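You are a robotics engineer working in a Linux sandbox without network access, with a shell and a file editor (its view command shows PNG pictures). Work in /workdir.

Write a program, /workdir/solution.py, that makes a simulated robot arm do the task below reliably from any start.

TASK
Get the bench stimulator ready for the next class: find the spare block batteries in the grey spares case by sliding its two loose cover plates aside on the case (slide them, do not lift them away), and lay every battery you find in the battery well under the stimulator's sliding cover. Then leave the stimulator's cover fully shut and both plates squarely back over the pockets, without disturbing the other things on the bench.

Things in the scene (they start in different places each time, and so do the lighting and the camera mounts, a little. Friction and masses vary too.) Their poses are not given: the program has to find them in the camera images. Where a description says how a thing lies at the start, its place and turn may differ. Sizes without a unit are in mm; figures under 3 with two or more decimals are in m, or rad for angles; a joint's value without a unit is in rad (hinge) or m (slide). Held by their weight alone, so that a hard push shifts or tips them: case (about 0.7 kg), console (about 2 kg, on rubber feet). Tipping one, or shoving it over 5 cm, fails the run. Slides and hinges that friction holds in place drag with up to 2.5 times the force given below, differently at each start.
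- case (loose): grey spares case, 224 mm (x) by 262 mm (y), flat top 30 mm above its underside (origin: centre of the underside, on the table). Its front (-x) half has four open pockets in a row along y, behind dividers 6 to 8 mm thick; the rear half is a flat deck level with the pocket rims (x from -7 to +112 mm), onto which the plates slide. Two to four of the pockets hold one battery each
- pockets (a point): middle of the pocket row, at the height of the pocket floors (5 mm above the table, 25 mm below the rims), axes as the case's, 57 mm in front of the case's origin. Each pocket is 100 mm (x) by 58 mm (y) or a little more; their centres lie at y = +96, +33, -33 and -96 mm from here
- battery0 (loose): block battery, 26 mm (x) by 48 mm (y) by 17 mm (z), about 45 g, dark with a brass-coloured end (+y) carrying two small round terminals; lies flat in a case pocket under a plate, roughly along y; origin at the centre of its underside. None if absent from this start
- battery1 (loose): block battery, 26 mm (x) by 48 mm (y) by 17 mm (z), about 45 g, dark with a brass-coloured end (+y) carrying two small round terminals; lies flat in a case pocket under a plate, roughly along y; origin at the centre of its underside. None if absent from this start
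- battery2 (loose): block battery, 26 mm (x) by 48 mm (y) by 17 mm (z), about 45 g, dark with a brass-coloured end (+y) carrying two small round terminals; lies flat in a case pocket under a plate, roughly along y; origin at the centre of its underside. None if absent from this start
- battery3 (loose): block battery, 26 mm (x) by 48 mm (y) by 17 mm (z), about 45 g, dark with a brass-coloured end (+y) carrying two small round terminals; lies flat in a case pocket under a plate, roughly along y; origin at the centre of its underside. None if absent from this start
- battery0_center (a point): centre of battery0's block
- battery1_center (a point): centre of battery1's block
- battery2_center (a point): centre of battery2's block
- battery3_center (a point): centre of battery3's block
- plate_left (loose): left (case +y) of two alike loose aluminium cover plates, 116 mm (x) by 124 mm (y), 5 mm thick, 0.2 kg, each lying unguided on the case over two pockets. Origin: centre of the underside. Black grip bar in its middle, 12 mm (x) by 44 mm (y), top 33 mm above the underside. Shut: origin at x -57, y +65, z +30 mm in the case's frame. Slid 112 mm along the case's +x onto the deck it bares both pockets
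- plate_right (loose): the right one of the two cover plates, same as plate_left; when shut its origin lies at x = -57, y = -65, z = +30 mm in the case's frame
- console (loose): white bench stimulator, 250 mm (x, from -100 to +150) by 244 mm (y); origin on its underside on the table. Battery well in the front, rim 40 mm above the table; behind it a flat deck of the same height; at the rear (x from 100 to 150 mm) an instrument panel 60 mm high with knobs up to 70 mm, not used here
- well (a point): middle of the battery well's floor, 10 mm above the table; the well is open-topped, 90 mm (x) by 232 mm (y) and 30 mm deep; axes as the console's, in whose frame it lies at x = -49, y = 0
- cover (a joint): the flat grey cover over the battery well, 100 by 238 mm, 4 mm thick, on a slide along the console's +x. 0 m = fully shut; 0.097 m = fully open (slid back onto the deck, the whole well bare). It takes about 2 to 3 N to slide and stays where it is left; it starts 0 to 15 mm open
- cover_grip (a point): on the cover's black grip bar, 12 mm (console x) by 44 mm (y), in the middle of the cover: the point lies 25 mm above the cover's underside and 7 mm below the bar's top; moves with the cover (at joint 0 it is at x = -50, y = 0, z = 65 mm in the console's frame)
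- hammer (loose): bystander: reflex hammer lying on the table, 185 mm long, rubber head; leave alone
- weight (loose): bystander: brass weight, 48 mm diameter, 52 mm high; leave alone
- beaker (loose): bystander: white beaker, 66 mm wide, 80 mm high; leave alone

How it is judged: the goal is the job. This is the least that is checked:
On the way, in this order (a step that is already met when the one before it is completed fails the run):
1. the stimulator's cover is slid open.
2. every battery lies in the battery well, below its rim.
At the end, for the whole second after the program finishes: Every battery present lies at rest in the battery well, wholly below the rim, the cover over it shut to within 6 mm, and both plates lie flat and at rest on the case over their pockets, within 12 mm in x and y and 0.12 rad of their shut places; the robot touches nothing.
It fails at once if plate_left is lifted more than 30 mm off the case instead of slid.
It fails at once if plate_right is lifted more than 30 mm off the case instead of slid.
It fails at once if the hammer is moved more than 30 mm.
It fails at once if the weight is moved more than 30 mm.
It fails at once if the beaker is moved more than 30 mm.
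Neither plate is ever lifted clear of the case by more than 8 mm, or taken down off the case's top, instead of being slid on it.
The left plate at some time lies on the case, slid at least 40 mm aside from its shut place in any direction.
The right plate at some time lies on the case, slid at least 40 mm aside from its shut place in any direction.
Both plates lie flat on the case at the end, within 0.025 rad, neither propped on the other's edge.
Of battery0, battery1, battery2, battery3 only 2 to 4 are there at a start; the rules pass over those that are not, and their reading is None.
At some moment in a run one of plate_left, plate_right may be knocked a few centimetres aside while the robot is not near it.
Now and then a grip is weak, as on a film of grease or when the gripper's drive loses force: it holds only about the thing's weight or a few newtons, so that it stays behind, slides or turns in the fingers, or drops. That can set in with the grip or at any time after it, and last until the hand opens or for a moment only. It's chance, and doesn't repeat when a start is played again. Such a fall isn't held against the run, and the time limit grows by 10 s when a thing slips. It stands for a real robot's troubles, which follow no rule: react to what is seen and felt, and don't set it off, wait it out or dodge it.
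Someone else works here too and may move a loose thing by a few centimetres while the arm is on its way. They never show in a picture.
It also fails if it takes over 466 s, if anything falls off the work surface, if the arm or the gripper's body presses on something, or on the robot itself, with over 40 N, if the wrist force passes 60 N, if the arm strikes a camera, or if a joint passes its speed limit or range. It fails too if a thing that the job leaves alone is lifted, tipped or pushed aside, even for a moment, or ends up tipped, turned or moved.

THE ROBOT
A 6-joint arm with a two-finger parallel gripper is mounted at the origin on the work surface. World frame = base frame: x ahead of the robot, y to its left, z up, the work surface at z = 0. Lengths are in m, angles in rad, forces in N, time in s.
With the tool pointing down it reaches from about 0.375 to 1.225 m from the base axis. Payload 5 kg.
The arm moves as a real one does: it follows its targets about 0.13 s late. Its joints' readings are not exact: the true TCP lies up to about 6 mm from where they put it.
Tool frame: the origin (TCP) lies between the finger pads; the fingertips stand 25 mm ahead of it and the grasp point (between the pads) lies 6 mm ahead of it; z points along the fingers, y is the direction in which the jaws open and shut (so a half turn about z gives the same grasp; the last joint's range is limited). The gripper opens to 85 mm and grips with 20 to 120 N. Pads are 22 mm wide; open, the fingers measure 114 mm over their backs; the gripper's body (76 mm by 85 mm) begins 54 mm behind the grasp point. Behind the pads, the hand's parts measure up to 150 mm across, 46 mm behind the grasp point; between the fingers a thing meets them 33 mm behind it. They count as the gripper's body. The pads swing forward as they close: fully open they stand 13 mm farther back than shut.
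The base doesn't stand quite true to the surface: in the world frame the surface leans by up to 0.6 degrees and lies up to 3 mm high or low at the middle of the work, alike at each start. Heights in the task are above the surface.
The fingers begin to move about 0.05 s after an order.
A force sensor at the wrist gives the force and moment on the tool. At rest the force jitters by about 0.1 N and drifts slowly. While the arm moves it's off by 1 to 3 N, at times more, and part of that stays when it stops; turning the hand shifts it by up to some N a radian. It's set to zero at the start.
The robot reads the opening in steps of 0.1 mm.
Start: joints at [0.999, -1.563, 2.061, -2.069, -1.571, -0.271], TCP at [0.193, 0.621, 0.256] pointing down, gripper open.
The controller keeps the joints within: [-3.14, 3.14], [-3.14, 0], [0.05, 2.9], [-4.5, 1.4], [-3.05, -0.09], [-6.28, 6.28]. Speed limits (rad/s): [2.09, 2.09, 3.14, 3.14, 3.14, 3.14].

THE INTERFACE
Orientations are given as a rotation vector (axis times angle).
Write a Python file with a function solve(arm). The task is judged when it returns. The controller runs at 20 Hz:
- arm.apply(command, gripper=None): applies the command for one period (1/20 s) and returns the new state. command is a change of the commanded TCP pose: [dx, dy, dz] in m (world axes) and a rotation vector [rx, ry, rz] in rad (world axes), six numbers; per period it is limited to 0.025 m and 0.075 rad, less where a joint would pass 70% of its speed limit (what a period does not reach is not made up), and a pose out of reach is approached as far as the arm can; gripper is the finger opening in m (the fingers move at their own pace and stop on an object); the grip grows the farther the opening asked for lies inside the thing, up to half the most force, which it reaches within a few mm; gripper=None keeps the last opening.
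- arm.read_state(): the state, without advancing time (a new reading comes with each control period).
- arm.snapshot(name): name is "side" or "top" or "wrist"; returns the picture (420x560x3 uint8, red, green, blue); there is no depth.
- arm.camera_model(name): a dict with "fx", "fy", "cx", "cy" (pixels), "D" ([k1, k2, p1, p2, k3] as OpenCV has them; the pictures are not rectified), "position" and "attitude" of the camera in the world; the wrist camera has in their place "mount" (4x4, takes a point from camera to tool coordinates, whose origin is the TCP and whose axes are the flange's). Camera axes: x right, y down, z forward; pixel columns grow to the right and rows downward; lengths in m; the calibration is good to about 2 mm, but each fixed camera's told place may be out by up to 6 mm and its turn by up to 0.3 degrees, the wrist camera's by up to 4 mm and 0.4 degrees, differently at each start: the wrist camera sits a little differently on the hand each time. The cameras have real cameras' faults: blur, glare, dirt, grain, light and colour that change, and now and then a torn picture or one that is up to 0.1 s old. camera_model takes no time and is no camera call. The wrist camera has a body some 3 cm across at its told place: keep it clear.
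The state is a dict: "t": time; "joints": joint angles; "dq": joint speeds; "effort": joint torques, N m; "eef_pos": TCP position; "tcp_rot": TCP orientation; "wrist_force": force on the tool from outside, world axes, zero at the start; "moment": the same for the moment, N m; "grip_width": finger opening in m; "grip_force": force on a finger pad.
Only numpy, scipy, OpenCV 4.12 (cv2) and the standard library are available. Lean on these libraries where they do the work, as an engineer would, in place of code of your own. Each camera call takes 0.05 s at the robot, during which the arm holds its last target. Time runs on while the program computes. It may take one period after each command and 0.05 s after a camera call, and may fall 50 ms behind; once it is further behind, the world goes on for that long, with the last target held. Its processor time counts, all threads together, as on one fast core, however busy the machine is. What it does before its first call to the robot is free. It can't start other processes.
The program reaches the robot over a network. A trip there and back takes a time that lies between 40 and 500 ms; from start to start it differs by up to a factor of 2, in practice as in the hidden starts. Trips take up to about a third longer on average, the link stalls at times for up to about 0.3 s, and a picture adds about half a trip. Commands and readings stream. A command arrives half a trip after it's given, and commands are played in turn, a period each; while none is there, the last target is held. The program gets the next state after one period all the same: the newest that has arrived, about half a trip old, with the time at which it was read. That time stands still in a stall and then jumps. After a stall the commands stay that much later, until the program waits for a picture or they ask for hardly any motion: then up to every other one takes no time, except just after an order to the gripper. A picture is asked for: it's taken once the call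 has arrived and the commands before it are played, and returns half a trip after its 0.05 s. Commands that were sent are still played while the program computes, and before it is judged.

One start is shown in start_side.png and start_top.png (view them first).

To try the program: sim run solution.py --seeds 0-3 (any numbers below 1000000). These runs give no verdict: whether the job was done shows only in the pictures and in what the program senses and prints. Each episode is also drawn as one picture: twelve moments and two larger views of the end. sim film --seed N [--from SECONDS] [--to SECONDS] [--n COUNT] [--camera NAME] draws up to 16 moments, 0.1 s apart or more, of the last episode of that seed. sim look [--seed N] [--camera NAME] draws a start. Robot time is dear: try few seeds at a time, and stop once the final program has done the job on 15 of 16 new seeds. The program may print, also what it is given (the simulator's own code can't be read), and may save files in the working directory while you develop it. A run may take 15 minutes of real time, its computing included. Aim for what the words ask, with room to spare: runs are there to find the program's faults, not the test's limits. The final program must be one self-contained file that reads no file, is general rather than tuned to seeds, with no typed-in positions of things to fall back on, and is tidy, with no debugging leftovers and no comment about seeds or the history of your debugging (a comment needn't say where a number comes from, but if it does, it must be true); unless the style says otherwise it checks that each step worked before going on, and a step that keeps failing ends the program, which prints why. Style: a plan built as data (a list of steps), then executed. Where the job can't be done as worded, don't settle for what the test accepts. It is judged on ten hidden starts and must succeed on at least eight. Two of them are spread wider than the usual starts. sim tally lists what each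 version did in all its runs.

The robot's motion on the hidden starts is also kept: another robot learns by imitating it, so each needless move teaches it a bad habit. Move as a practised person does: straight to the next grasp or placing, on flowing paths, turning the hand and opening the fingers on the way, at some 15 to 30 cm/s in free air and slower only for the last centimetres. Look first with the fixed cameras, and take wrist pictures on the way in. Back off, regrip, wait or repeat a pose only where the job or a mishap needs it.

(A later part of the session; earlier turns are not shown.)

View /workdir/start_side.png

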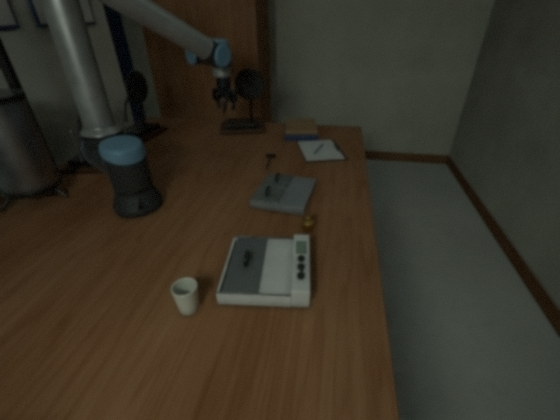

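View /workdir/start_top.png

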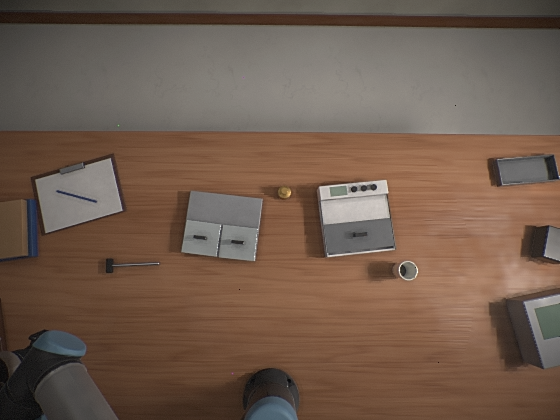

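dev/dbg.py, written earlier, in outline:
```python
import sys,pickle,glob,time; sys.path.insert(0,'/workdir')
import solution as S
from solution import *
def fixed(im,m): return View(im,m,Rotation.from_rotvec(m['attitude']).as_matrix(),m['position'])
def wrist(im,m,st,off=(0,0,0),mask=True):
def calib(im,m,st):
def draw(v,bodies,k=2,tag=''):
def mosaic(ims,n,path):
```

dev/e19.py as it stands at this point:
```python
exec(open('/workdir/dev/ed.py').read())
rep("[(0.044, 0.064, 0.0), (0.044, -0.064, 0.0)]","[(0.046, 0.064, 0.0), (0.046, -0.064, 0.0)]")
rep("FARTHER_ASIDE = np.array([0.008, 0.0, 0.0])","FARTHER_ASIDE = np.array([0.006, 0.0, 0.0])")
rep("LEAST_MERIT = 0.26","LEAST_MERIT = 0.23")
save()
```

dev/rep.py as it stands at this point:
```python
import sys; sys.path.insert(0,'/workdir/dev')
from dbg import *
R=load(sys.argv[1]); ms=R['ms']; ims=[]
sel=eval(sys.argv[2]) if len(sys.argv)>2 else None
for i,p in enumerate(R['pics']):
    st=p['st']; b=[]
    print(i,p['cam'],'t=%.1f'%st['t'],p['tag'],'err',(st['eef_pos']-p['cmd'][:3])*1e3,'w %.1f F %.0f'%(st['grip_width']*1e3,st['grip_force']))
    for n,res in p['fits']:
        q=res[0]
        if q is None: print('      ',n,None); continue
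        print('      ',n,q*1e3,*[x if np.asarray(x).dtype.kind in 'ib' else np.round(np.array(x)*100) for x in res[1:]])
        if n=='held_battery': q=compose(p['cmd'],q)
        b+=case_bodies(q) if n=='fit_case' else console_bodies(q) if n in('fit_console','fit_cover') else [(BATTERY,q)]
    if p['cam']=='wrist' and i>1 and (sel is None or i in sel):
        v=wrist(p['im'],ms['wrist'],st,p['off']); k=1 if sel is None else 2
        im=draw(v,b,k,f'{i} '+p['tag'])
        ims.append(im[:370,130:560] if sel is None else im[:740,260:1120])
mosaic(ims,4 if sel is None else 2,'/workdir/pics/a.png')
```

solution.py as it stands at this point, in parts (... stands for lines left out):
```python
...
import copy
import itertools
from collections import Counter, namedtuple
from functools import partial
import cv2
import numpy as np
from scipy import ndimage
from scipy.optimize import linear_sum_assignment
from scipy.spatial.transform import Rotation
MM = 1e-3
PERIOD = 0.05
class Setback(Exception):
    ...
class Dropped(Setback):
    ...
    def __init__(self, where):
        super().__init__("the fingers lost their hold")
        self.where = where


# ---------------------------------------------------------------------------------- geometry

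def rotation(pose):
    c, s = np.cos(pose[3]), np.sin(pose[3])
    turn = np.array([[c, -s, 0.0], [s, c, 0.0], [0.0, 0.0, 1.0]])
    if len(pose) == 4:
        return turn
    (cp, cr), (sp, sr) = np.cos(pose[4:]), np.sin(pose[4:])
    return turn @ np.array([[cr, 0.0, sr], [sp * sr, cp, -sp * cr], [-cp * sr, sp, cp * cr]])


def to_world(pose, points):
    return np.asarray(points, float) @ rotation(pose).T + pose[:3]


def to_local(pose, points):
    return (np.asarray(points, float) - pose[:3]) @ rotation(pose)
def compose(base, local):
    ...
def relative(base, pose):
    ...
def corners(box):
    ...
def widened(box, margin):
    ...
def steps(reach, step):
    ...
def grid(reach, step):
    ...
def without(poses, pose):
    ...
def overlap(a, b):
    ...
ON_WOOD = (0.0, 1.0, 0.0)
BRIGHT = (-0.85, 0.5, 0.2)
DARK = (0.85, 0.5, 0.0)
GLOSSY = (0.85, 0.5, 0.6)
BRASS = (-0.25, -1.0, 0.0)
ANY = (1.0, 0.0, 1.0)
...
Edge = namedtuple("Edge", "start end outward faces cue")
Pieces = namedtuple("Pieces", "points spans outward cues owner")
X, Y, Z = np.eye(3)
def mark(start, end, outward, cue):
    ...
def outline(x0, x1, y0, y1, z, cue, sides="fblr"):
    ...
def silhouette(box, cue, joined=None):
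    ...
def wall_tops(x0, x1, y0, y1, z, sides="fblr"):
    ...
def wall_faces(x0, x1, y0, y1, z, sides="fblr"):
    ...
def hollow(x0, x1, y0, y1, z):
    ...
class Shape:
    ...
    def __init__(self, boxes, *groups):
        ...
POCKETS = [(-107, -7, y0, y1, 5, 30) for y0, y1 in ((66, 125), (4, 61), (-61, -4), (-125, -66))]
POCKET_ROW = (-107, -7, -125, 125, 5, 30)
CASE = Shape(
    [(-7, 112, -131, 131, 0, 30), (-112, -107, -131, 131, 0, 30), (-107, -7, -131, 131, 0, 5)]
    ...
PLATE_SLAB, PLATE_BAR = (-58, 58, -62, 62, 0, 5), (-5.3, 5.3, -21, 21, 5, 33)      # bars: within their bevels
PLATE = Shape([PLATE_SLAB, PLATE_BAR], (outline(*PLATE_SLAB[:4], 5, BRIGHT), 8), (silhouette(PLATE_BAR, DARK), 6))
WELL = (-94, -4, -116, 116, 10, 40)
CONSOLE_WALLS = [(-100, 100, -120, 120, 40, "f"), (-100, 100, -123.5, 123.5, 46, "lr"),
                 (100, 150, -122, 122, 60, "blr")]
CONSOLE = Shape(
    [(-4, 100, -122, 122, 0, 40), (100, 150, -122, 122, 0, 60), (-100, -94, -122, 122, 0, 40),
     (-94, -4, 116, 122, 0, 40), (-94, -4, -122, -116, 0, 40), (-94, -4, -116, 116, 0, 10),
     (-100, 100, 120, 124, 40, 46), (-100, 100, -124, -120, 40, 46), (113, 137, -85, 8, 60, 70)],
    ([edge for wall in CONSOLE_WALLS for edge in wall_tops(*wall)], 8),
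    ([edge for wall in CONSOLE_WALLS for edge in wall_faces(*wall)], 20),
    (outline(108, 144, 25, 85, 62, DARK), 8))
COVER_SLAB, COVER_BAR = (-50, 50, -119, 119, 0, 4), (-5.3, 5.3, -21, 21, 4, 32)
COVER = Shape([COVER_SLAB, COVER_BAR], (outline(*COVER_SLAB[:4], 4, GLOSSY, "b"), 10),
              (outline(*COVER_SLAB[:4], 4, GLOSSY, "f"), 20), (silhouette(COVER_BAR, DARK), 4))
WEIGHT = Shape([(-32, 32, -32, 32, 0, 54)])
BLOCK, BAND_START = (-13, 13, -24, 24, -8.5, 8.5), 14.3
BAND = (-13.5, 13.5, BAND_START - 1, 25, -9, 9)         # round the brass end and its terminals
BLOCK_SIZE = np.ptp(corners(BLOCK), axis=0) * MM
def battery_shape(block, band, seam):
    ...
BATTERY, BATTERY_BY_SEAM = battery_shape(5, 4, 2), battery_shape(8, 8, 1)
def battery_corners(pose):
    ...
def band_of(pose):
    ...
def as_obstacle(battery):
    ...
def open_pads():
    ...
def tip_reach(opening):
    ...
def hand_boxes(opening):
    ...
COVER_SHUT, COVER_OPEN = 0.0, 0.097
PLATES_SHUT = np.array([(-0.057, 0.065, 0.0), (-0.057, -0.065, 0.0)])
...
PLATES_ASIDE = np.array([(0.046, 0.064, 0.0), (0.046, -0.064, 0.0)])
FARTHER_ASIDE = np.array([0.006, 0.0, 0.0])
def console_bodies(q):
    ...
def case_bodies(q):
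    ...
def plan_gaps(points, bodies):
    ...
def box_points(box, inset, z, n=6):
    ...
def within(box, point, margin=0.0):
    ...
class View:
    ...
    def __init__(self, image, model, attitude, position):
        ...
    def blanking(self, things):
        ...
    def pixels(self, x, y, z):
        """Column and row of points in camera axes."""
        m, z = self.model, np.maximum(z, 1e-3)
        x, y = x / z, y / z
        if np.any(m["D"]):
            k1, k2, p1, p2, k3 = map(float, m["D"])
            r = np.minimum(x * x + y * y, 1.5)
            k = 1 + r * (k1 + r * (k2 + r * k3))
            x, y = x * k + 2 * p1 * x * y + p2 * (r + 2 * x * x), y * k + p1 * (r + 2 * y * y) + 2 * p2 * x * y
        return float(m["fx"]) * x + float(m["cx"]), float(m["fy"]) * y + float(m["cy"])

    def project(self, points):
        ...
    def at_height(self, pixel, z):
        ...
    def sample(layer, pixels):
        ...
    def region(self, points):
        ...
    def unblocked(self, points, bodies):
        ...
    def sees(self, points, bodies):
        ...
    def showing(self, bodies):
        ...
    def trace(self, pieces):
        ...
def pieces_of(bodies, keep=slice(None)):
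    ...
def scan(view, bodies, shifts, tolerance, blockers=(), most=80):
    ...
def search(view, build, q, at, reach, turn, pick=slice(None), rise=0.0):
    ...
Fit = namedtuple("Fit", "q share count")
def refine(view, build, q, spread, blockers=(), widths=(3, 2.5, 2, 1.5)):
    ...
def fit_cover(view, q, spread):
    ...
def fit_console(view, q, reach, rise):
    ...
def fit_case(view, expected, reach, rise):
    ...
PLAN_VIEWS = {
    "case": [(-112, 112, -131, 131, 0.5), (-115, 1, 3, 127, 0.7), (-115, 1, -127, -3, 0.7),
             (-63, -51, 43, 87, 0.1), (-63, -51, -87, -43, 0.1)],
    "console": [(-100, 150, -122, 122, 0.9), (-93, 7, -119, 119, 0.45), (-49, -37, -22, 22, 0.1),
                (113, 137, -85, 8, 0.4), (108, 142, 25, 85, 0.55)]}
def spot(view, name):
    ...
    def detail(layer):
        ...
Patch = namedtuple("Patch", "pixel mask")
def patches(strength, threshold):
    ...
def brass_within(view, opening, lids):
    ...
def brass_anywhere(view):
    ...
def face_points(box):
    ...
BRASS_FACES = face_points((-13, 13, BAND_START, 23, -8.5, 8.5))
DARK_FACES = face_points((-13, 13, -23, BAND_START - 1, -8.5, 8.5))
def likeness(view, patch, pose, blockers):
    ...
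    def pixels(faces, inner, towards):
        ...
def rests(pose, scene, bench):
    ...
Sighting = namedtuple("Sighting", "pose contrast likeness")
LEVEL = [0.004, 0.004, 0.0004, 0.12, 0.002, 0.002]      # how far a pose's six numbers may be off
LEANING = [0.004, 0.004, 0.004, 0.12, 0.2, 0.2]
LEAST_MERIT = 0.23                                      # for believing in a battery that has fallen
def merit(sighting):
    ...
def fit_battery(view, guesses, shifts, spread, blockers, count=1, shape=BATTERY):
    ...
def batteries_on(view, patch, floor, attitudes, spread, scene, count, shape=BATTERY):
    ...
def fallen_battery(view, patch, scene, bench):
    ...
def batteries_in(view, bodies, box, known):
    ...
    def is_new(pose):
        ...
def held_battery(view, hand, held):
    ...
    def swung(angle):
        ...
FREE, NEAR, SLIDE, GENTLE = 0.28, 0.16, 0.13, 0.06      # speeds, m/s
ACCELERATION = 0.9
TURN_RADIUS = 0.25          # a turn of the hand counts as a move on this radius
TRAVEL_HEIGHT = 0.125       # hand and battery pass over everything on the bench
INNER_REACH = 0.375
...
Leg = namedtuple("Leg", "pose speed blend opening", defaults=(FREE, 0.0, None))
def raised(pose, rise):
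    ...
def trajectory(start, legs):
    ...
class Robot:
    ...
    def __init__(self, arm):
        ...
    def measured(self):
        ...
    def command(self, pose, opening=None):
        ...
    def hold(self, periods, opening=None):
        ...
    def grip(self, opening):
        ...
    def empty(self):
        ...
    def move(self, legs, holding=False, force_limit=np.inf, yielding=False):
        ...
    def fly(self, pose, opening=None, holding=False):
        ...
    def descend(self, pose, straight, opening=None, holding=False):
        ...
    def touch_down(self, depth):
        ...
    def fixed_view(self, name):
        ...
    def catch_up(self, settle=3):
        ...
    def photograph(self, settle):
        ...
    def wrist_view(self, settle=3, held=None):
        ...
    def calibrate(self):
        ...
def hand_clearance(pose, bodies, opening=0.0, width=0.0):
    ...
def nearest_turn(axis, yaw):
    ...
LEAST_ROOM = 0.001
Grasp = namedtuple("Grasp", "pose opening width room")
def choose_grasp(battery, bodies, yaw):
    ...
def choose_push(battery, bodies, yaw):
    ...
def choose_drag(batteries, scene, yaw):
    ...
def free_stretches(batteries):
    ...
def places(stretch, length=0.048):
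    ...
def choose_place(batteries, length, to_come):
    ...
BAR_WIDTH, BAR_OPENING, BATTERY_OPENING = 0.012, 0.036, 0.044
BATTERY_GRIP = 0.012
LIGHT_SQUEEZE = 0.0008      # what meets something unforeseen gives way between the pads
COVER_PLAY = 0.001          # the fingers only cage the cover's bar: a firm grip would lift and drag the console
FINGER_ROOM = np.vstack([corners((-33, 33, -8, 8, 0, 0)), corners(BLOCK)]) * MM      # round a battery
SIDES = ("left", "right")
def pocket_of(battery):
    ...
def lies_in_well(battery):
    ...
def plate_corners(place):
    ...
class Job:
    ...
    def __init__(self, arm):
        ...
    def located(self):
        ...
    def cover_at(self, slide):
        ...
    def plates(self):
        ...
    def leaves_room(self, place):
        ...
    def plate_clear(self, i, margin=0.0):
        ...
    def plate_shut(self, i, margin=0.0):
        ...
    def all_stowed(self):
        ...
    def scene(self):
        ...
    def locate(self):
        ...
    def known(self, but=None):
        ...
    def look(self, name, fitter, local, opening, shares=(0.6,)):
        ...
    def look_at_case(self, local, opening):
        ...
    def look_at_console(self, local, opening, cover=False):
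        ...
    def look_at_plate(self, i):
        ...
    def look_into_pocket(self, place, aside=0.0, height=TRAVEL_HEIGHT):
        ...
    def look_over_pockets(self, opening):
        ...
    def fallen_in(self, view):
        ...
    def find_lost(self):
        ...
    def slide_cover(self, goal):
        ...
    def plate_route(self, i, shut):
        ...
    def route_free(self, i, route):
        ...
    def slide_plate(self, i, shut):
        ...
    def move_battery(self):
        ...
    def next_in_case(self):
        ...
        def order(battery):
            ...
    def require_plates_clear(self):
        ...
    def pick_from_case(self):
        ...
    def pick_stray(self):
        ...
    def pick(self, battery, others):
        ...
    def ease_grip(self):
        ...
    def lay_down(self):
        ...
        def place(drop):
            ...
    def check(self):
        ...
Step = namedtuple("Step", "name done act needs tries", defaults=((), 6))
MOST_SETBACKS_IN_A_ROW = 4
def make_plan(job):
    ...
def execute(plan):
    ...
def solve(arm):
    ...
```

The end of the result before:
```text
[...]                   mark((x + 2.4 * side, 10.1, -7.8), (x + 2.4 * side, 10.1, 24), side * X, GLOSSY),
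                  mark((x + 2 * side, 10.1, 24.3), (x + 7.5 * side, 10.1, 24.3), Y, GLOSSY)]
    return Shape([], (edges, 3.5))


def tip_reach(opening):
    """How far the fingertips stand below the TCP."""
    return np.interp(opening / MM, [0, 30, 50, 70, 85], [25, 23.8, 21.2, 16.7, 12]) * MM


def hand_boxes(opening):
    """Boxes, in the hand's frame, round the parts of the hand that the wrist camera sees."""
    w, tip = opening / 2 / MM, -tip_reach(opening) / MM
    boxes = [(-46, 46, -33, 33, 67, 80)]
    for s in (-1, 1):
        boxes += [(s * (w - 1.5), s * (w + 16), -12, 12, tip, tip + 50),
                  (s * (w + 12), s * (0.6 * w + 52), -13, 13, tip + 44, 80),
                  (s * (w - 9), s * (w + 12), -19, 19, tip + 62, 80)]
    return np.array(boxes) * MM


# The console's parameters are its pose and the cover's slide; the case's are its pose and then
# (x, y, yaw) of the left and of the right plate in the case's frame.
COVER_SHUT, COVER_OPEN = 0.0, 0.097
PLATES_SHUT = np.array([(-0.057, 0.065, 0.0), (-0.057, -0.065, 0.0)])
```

```bash
cd /workdir && cp solution.py dev/prev.py && cat > dev/e20.py <<'E'
exec(open('/workdir/dev/ed.py').read())
between("def rotation(","def to_world(",'''def rotation(pose):
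    if len(pose) == 6:
        return Rotation.from_euler("ZXY", pose[3:]).as_matrix()
    c, s = np.cos(pose[3]), np.sin(pose[3])
    return np.array([[c, -s, 0.0], [s, c, 0.0], [0.0, 0.0, 1.0]])


''')
rep('''"""Column and row of points in camera axes."""''','''"""Column and row of points in camera axes; cv2.projectPoints is too slow for the searches."""''')
save()
E
python3 dev/e20.py; OMP_NUM_THREADS=1 python3 - <<'E'
import sys; sys.path.insert(0,'/workdir/dev')
from dbg import *
import prev
cv2.setNumThreads(1)
p6=np.array([0,0,0,.3,.5,-.7]); print(np.abs(prev.rotation(p6)-rotation(p6)).max())
R=load('4314111')
for M in (prev,S,prev,S):
    p=R['pics'][6]; v=wrist(p['im'],R['ms']['wrist'],p['st'],p['off']); q=dict(p['fits'])['fit_case'][0]
    t=time.process_time(); M.batteries_in(v,M.case_bodies(q),POCKET_ROW,[]); a=time.process_time()-t
    p=R['pics'][7]; v=wrist(p['im'],R['ms']['wrist'],p['st'],p['off']); q=dict(p['fits'])['fit_case'][0]
    t=time.process_time(); M.batteries_in(v,M.case_bodies(q),POCKET_ROW,[]); print(M.__name__,round(a,3),round(time.process_time()-t,3))
P=np.random.rand(64000,3)+[0,0,1]; m=R['ms']['wrist']; K=np.array([[m['fx'],0,m['cx']],[0,m['fy'],m['cy']],[0,0,1.]])
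t=time.process_time(); cv2.projectPoints(P,np.zeros(3),np.zeros(3),K,np.array(m['D'],float)); a=time.process_time()-t
P=np.float32(P.T.copy()); t=time.process_time(); v.pixels(*P); print(round(a,4),round(time.process_time()-t,4))
E
```

```text
3.3306690738754696e-16
prev 0.972 0.071
solution 1.01 0.07
prev 1.018 0.077
solution 0.993 0.073
0.0198 0.0004
```

```bash
cd /workdir && md5sum solution.py && sim run solution.py --seeds 100-103
```

```text
db8a85963994a68ea53e4d2289b5abda  solution.py
seed 100: ran (66.2 s, 2.69 s of it while the program computed)
  peaks (forces smoothed over 0.04 s; joint_speed as a share of its limit): {'wrist_N': 11.39, 'joint_speed': 0.38}; upsets: ['plate_right knocked at 7.9 s']
  printed:
    The right plate is in the way and goes first.
    Done: 2 batteries in the well, the cover and both plates shut.
seed 101: ran (62.93 s, 3.0 s of it while the program computed)
  peaks (forces smoothed over 0.04 s; joint_speed as a share of its limit): {'wrist_N': 10.58, 'joint_speed': 0.27}; upsets: ['plate_left knocked at 29.5 s']
  printed:
    Setback in 'lay the batteries in the well': a plate is in the way.
    Done: 2 batteries in the well, the cover and both plates shut.
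seed 102: ran (81.15 s, 4.26 s of it while the program computed)
  peaks (forces smoothed over 0.04 s; joint_speed as a share of its limit): {'wrist_N': 10.81, 'joint_speed': 0.32}; upsets: ['console was moved 26 mm at 4.3 s', 'plate_right knocked at 10.5 s']
  printed:
    Done: 4 batteries in the well, the cover and both plates shut.
seed 103: ran (66.53 s, 3.04 s of it while the program computed)
  peaks (forces smoothed over 0.04 s; joint_speed as a share of its limit): {'wrist_N': 10.83, 'joint_speed': 0.31}; upsets: ['console was moved 18 mm at 3.2 s', 'plate_right knocked at 25.3 s']
  printed:
    Done: 3 batteries in the well, the cover and both plates shut.
seed 100 drawn, picture: /workdir/pics/film_46_100.png
seed 101 drawn, picture: /workdir/pics/film_46_101.png
seed 102 drawn, picture: /workdir/pics/film_46_102.png
seed 103 drawn, picture: /workdir/pics/film_46_103.png
4 run
```

```bash
cd /workdir && cat > dev/verify.py <<'E'
import sys,subprocess,cv2,numpy as np
ims=[]
for a in sys.argv[1:]:
    s,T=a.split(':'); T=float(T)
    out=subprocess.run(f'sim film --seed {s} --from {T-21.5:.1f} --to {T-.1:.1f} --n 12 --camera wrist',shell=True,capture_output=True,text=True).stdout
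    im=cv2.imread(out.split('picture:')[1].strip()); h,w=im.shape[0]//3,im.shape[1]//4
    t=[im[r*h:(r+1)*h,c*w:(c+1)*w][:int(h*.8),int(w*.1):int(w*.9)] for r in range(3) for c in range(4)]
    im=np.vstack([np.hstack(t[i:i+4]) for i in (0,4,8)]); im=cv2.convertScaleAbs(im,alpha=min(1.8,240/np.percentile(im,98)))
    im=cv2.copyMakeBorder(im,22,0,0,8,cv2.BORDER_CONSTANT); cv2.putText(im,'seed '+s,(4,16),0,.6,(0,255,255),2); ims.append(im)
if len(ims)%2: ims.append(ims[0]*0)
cv2.imwrite('/workdir/pics/a.png',np.vstack([np.hstack(ims[i:i+2]) for i in range(0,len(ims),2)]))
E
python3 dev/verify.py 100:66.2 101:62.9 102:81.1 103:66.5
```

View /workdir/pics/a.png

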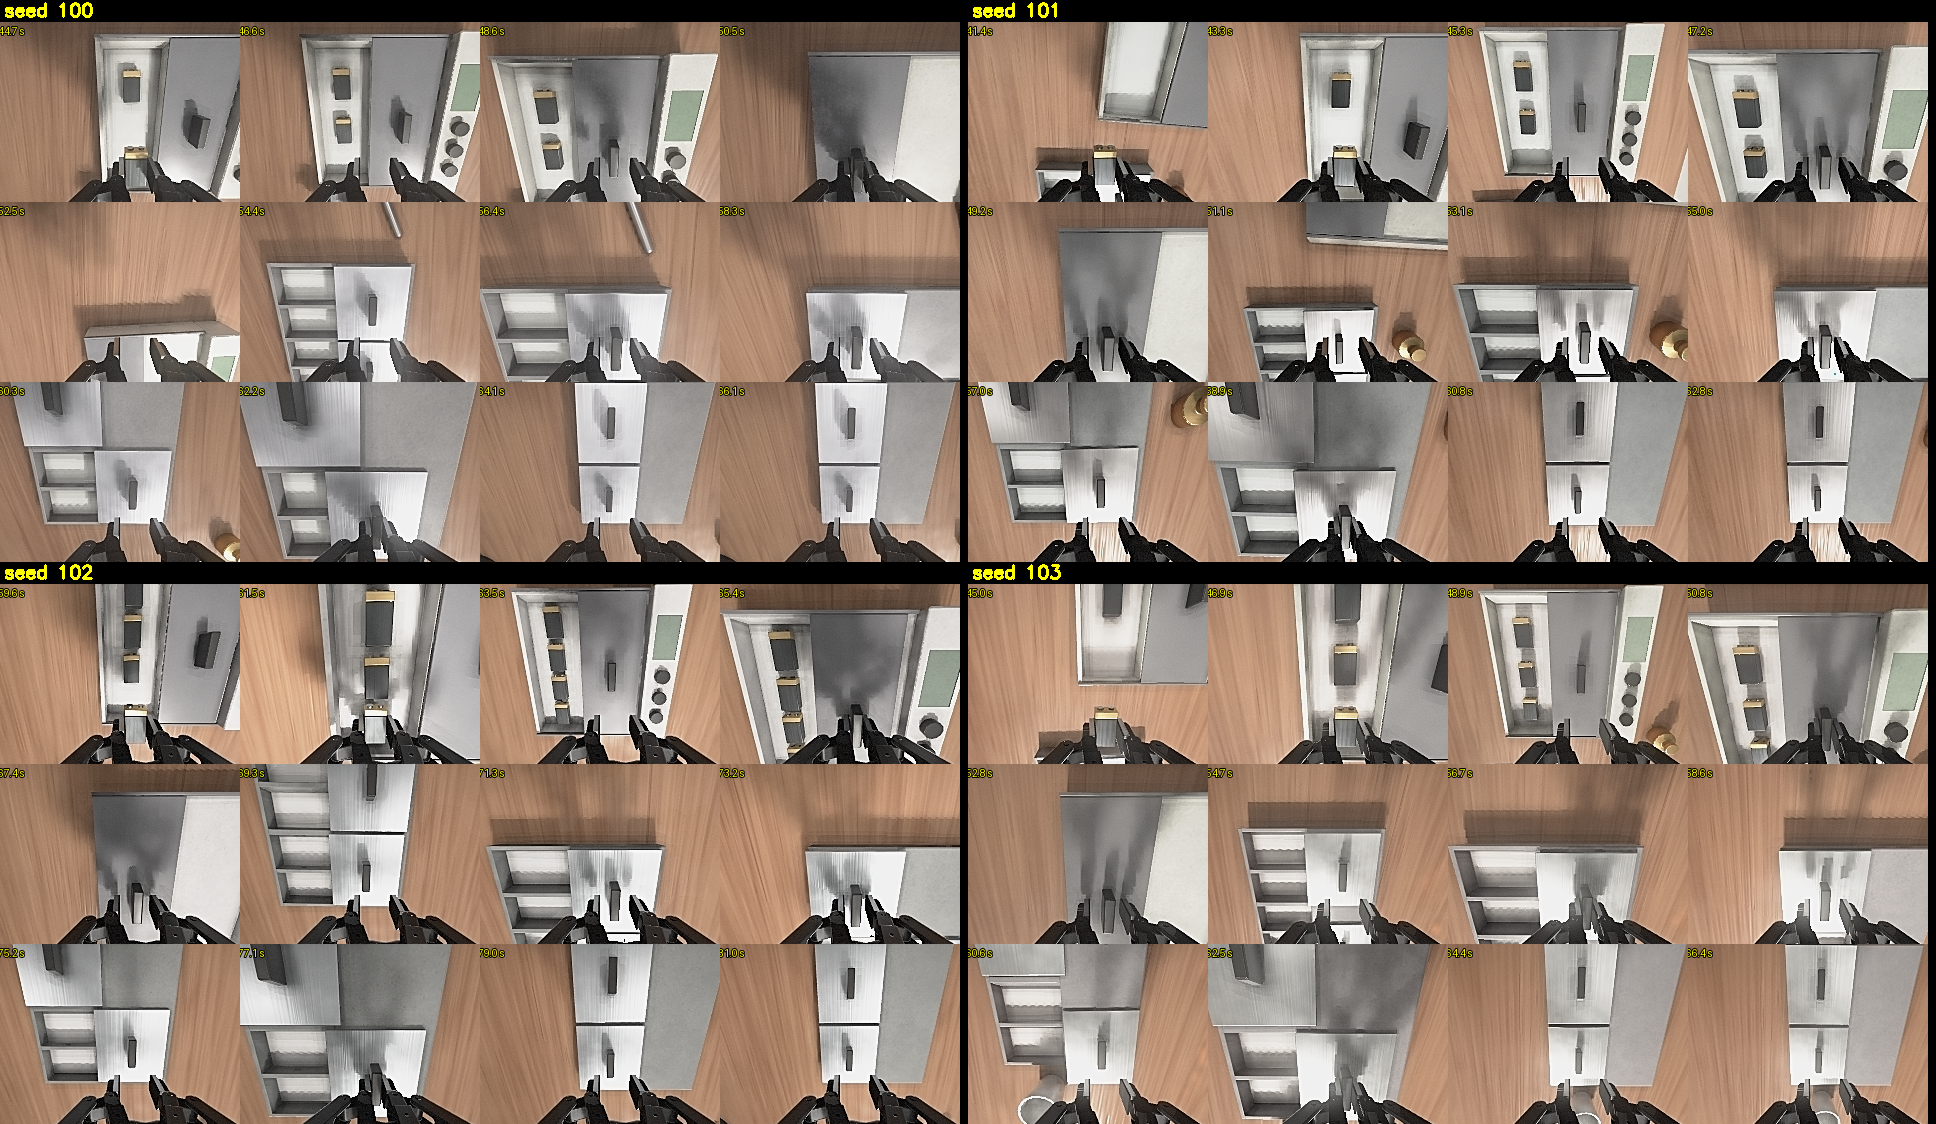

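```bash
cd /workdir && sim run solution.py --seeds 104-107 | tee /tmp/b; python3 dev/verify.py $(sed -n 's/^seed \([0-9]*\): [a-z]* (\([0-9.]*\) s.*/\1:\2/p' /tmp/b)
```

View /workdir/pics/a.png

```text
seed 104: ran (78.98 s, 3.38 s of it while the program computed)
  peaks (forces smoothed over 0.04 s; joint_speed as a share of its limit): {'wrist_N': 9.9, 'joint_speed': 0.31}; upsets: ['plate_left knocked at 28.1 s']
  printed:
    Done: 4 batteries in the well, the cover and both plates shut.
seed 105: ran (72.68 s, 3.21 s of it while the program computed)
  peaks (forces smoothed over 0.04 s; joint_speed as a share of its limit): {'wrist_N': 8.17, 'joint_speed': 0.35}; upsets: ['console was moved 29 mm at 4.3 s', 'plate_left knocked at 28.2 s']
  printed:
    Setback in 'lay the batteries in the well': a plate is in the way.
    Done: 3 batteries in the well, the cover and both plates shut.
seed 106: ran (69.42 s, 2.77 s of it while the program computed)
  peaks (forces smoothed over 0.04 s; joint_speed as a share of its limit): {'wrist_N': 9.93, 'joint_speed': 0.27}; upsets: ['plate_left knocked at 46.5 s']
  printed:
    Done: 3 batteries in the well, the cover and both plates shut.
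seed 107: ran (64.51 s, 3.22 s of it while the program computed)
  peaks (forces smoothed over 0.04 s; joint_speed as a share of its limit): {'wrist_N': 10.58, 'joint_speed': 0.31}; upsets: ['plate_left knocked at 49.7 s']
  printed:
    Done: 2 batteries in the well, the cover and both plates shut.
seed 104 drawn, picture: /workdir/pics/film_50_104.png
seed 105 drawn, picture: /workdir/pics/film_50_105.png
seed 106 drawn, picture: /workdir/pics/film_50_106.png
seed 107 drawn, picture: /workdir/pics/film_50_107.png
4 run
```

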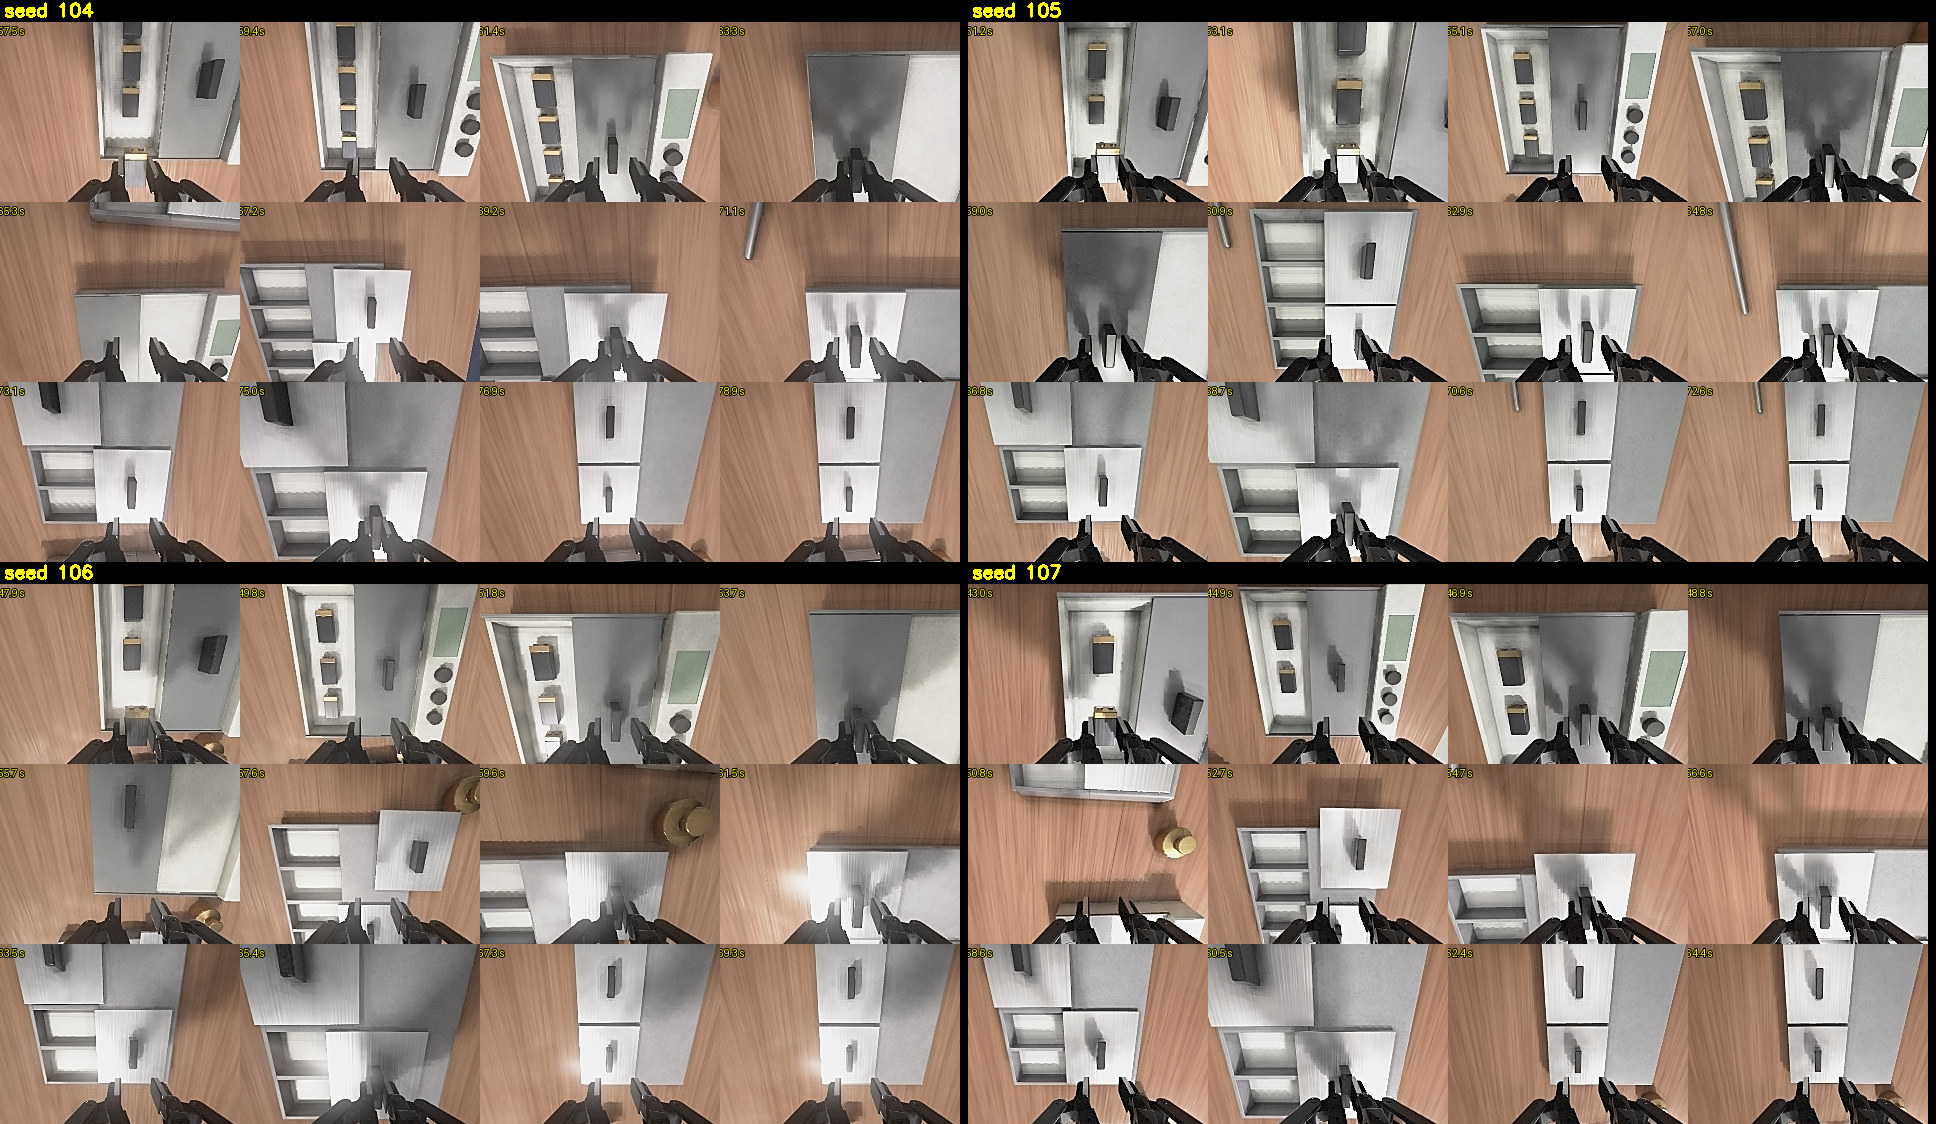

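```bash
cd /workdir && sim run solution.py --seeds 108-111 | tee /tmp/b; python3 dev/verify.py $(sed -n 's/^seed \([0-9]*\): [a-z]* (\([0-9.]*\) s.*/\1:\2/p' /tmp/b)
```

View /workdir/pics/a.png

```text
seed 108: ran (76.23 s, 3.66 s of it while the program computed)
  peaks (forces smoothed over 0.04 s; joint_speed as a share of its limit): {'wrist_N': 11.91, 'joint_speed': 0.36}; upsets: ['console was moved 27 mm at 4.6 s', 'plate_left knocked at 52.2 s']
  printed:
    Setback in 'lay the batteries in the well': the fingers lost their hold.
    Done: 3 batteries in the well, the cover and both plates shut.
seed 109: ran (61.41 s, 2.78 s of it while the program computed)
  peaks (forces smoothed over 0.04 s; joint_speed as a share of its limit): {'wrist_N': 8.39, 'joint_speed': 0.25}
  printed:
    Done: 2 batteries in the well, the cover and both plates shut.
seed 110: ran (56.2 s, 2.44 s of it while the program computed)
  peaks (forces smoothed over 0.04 s; joint_speed as a share of its limit): {'wrist_N': 9.43, 'joint_speed': 0.27}
  printed:
    Done: 2 batteries in the well, the cover and both plates shut.
seed 111: ran (67.58 s, 2.89 s of it while the program computed)
  peaks (forces smoothed over 0.04 s; joint_speed as a share of its limit): {'wrist_N': 9.62, 'joint_speed': 0.38}; upsets: ['plate_left knocked at 17.2 s']
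  printed:
    The left plate is in the way and goes first.
    Done: 2 batteries in the well, the cover and both plates shut.
seed 108 drawn, picture: /workdir/pics/film_54_108.png
seed 109 drawn, picture: /workdir/pics/film_54_109.png
seed 110 drawn, picture: /workdir/pics/film_54_110.png
seed 111 drawn, picture: /workdir/pics/film_54_111.png
4 run
```

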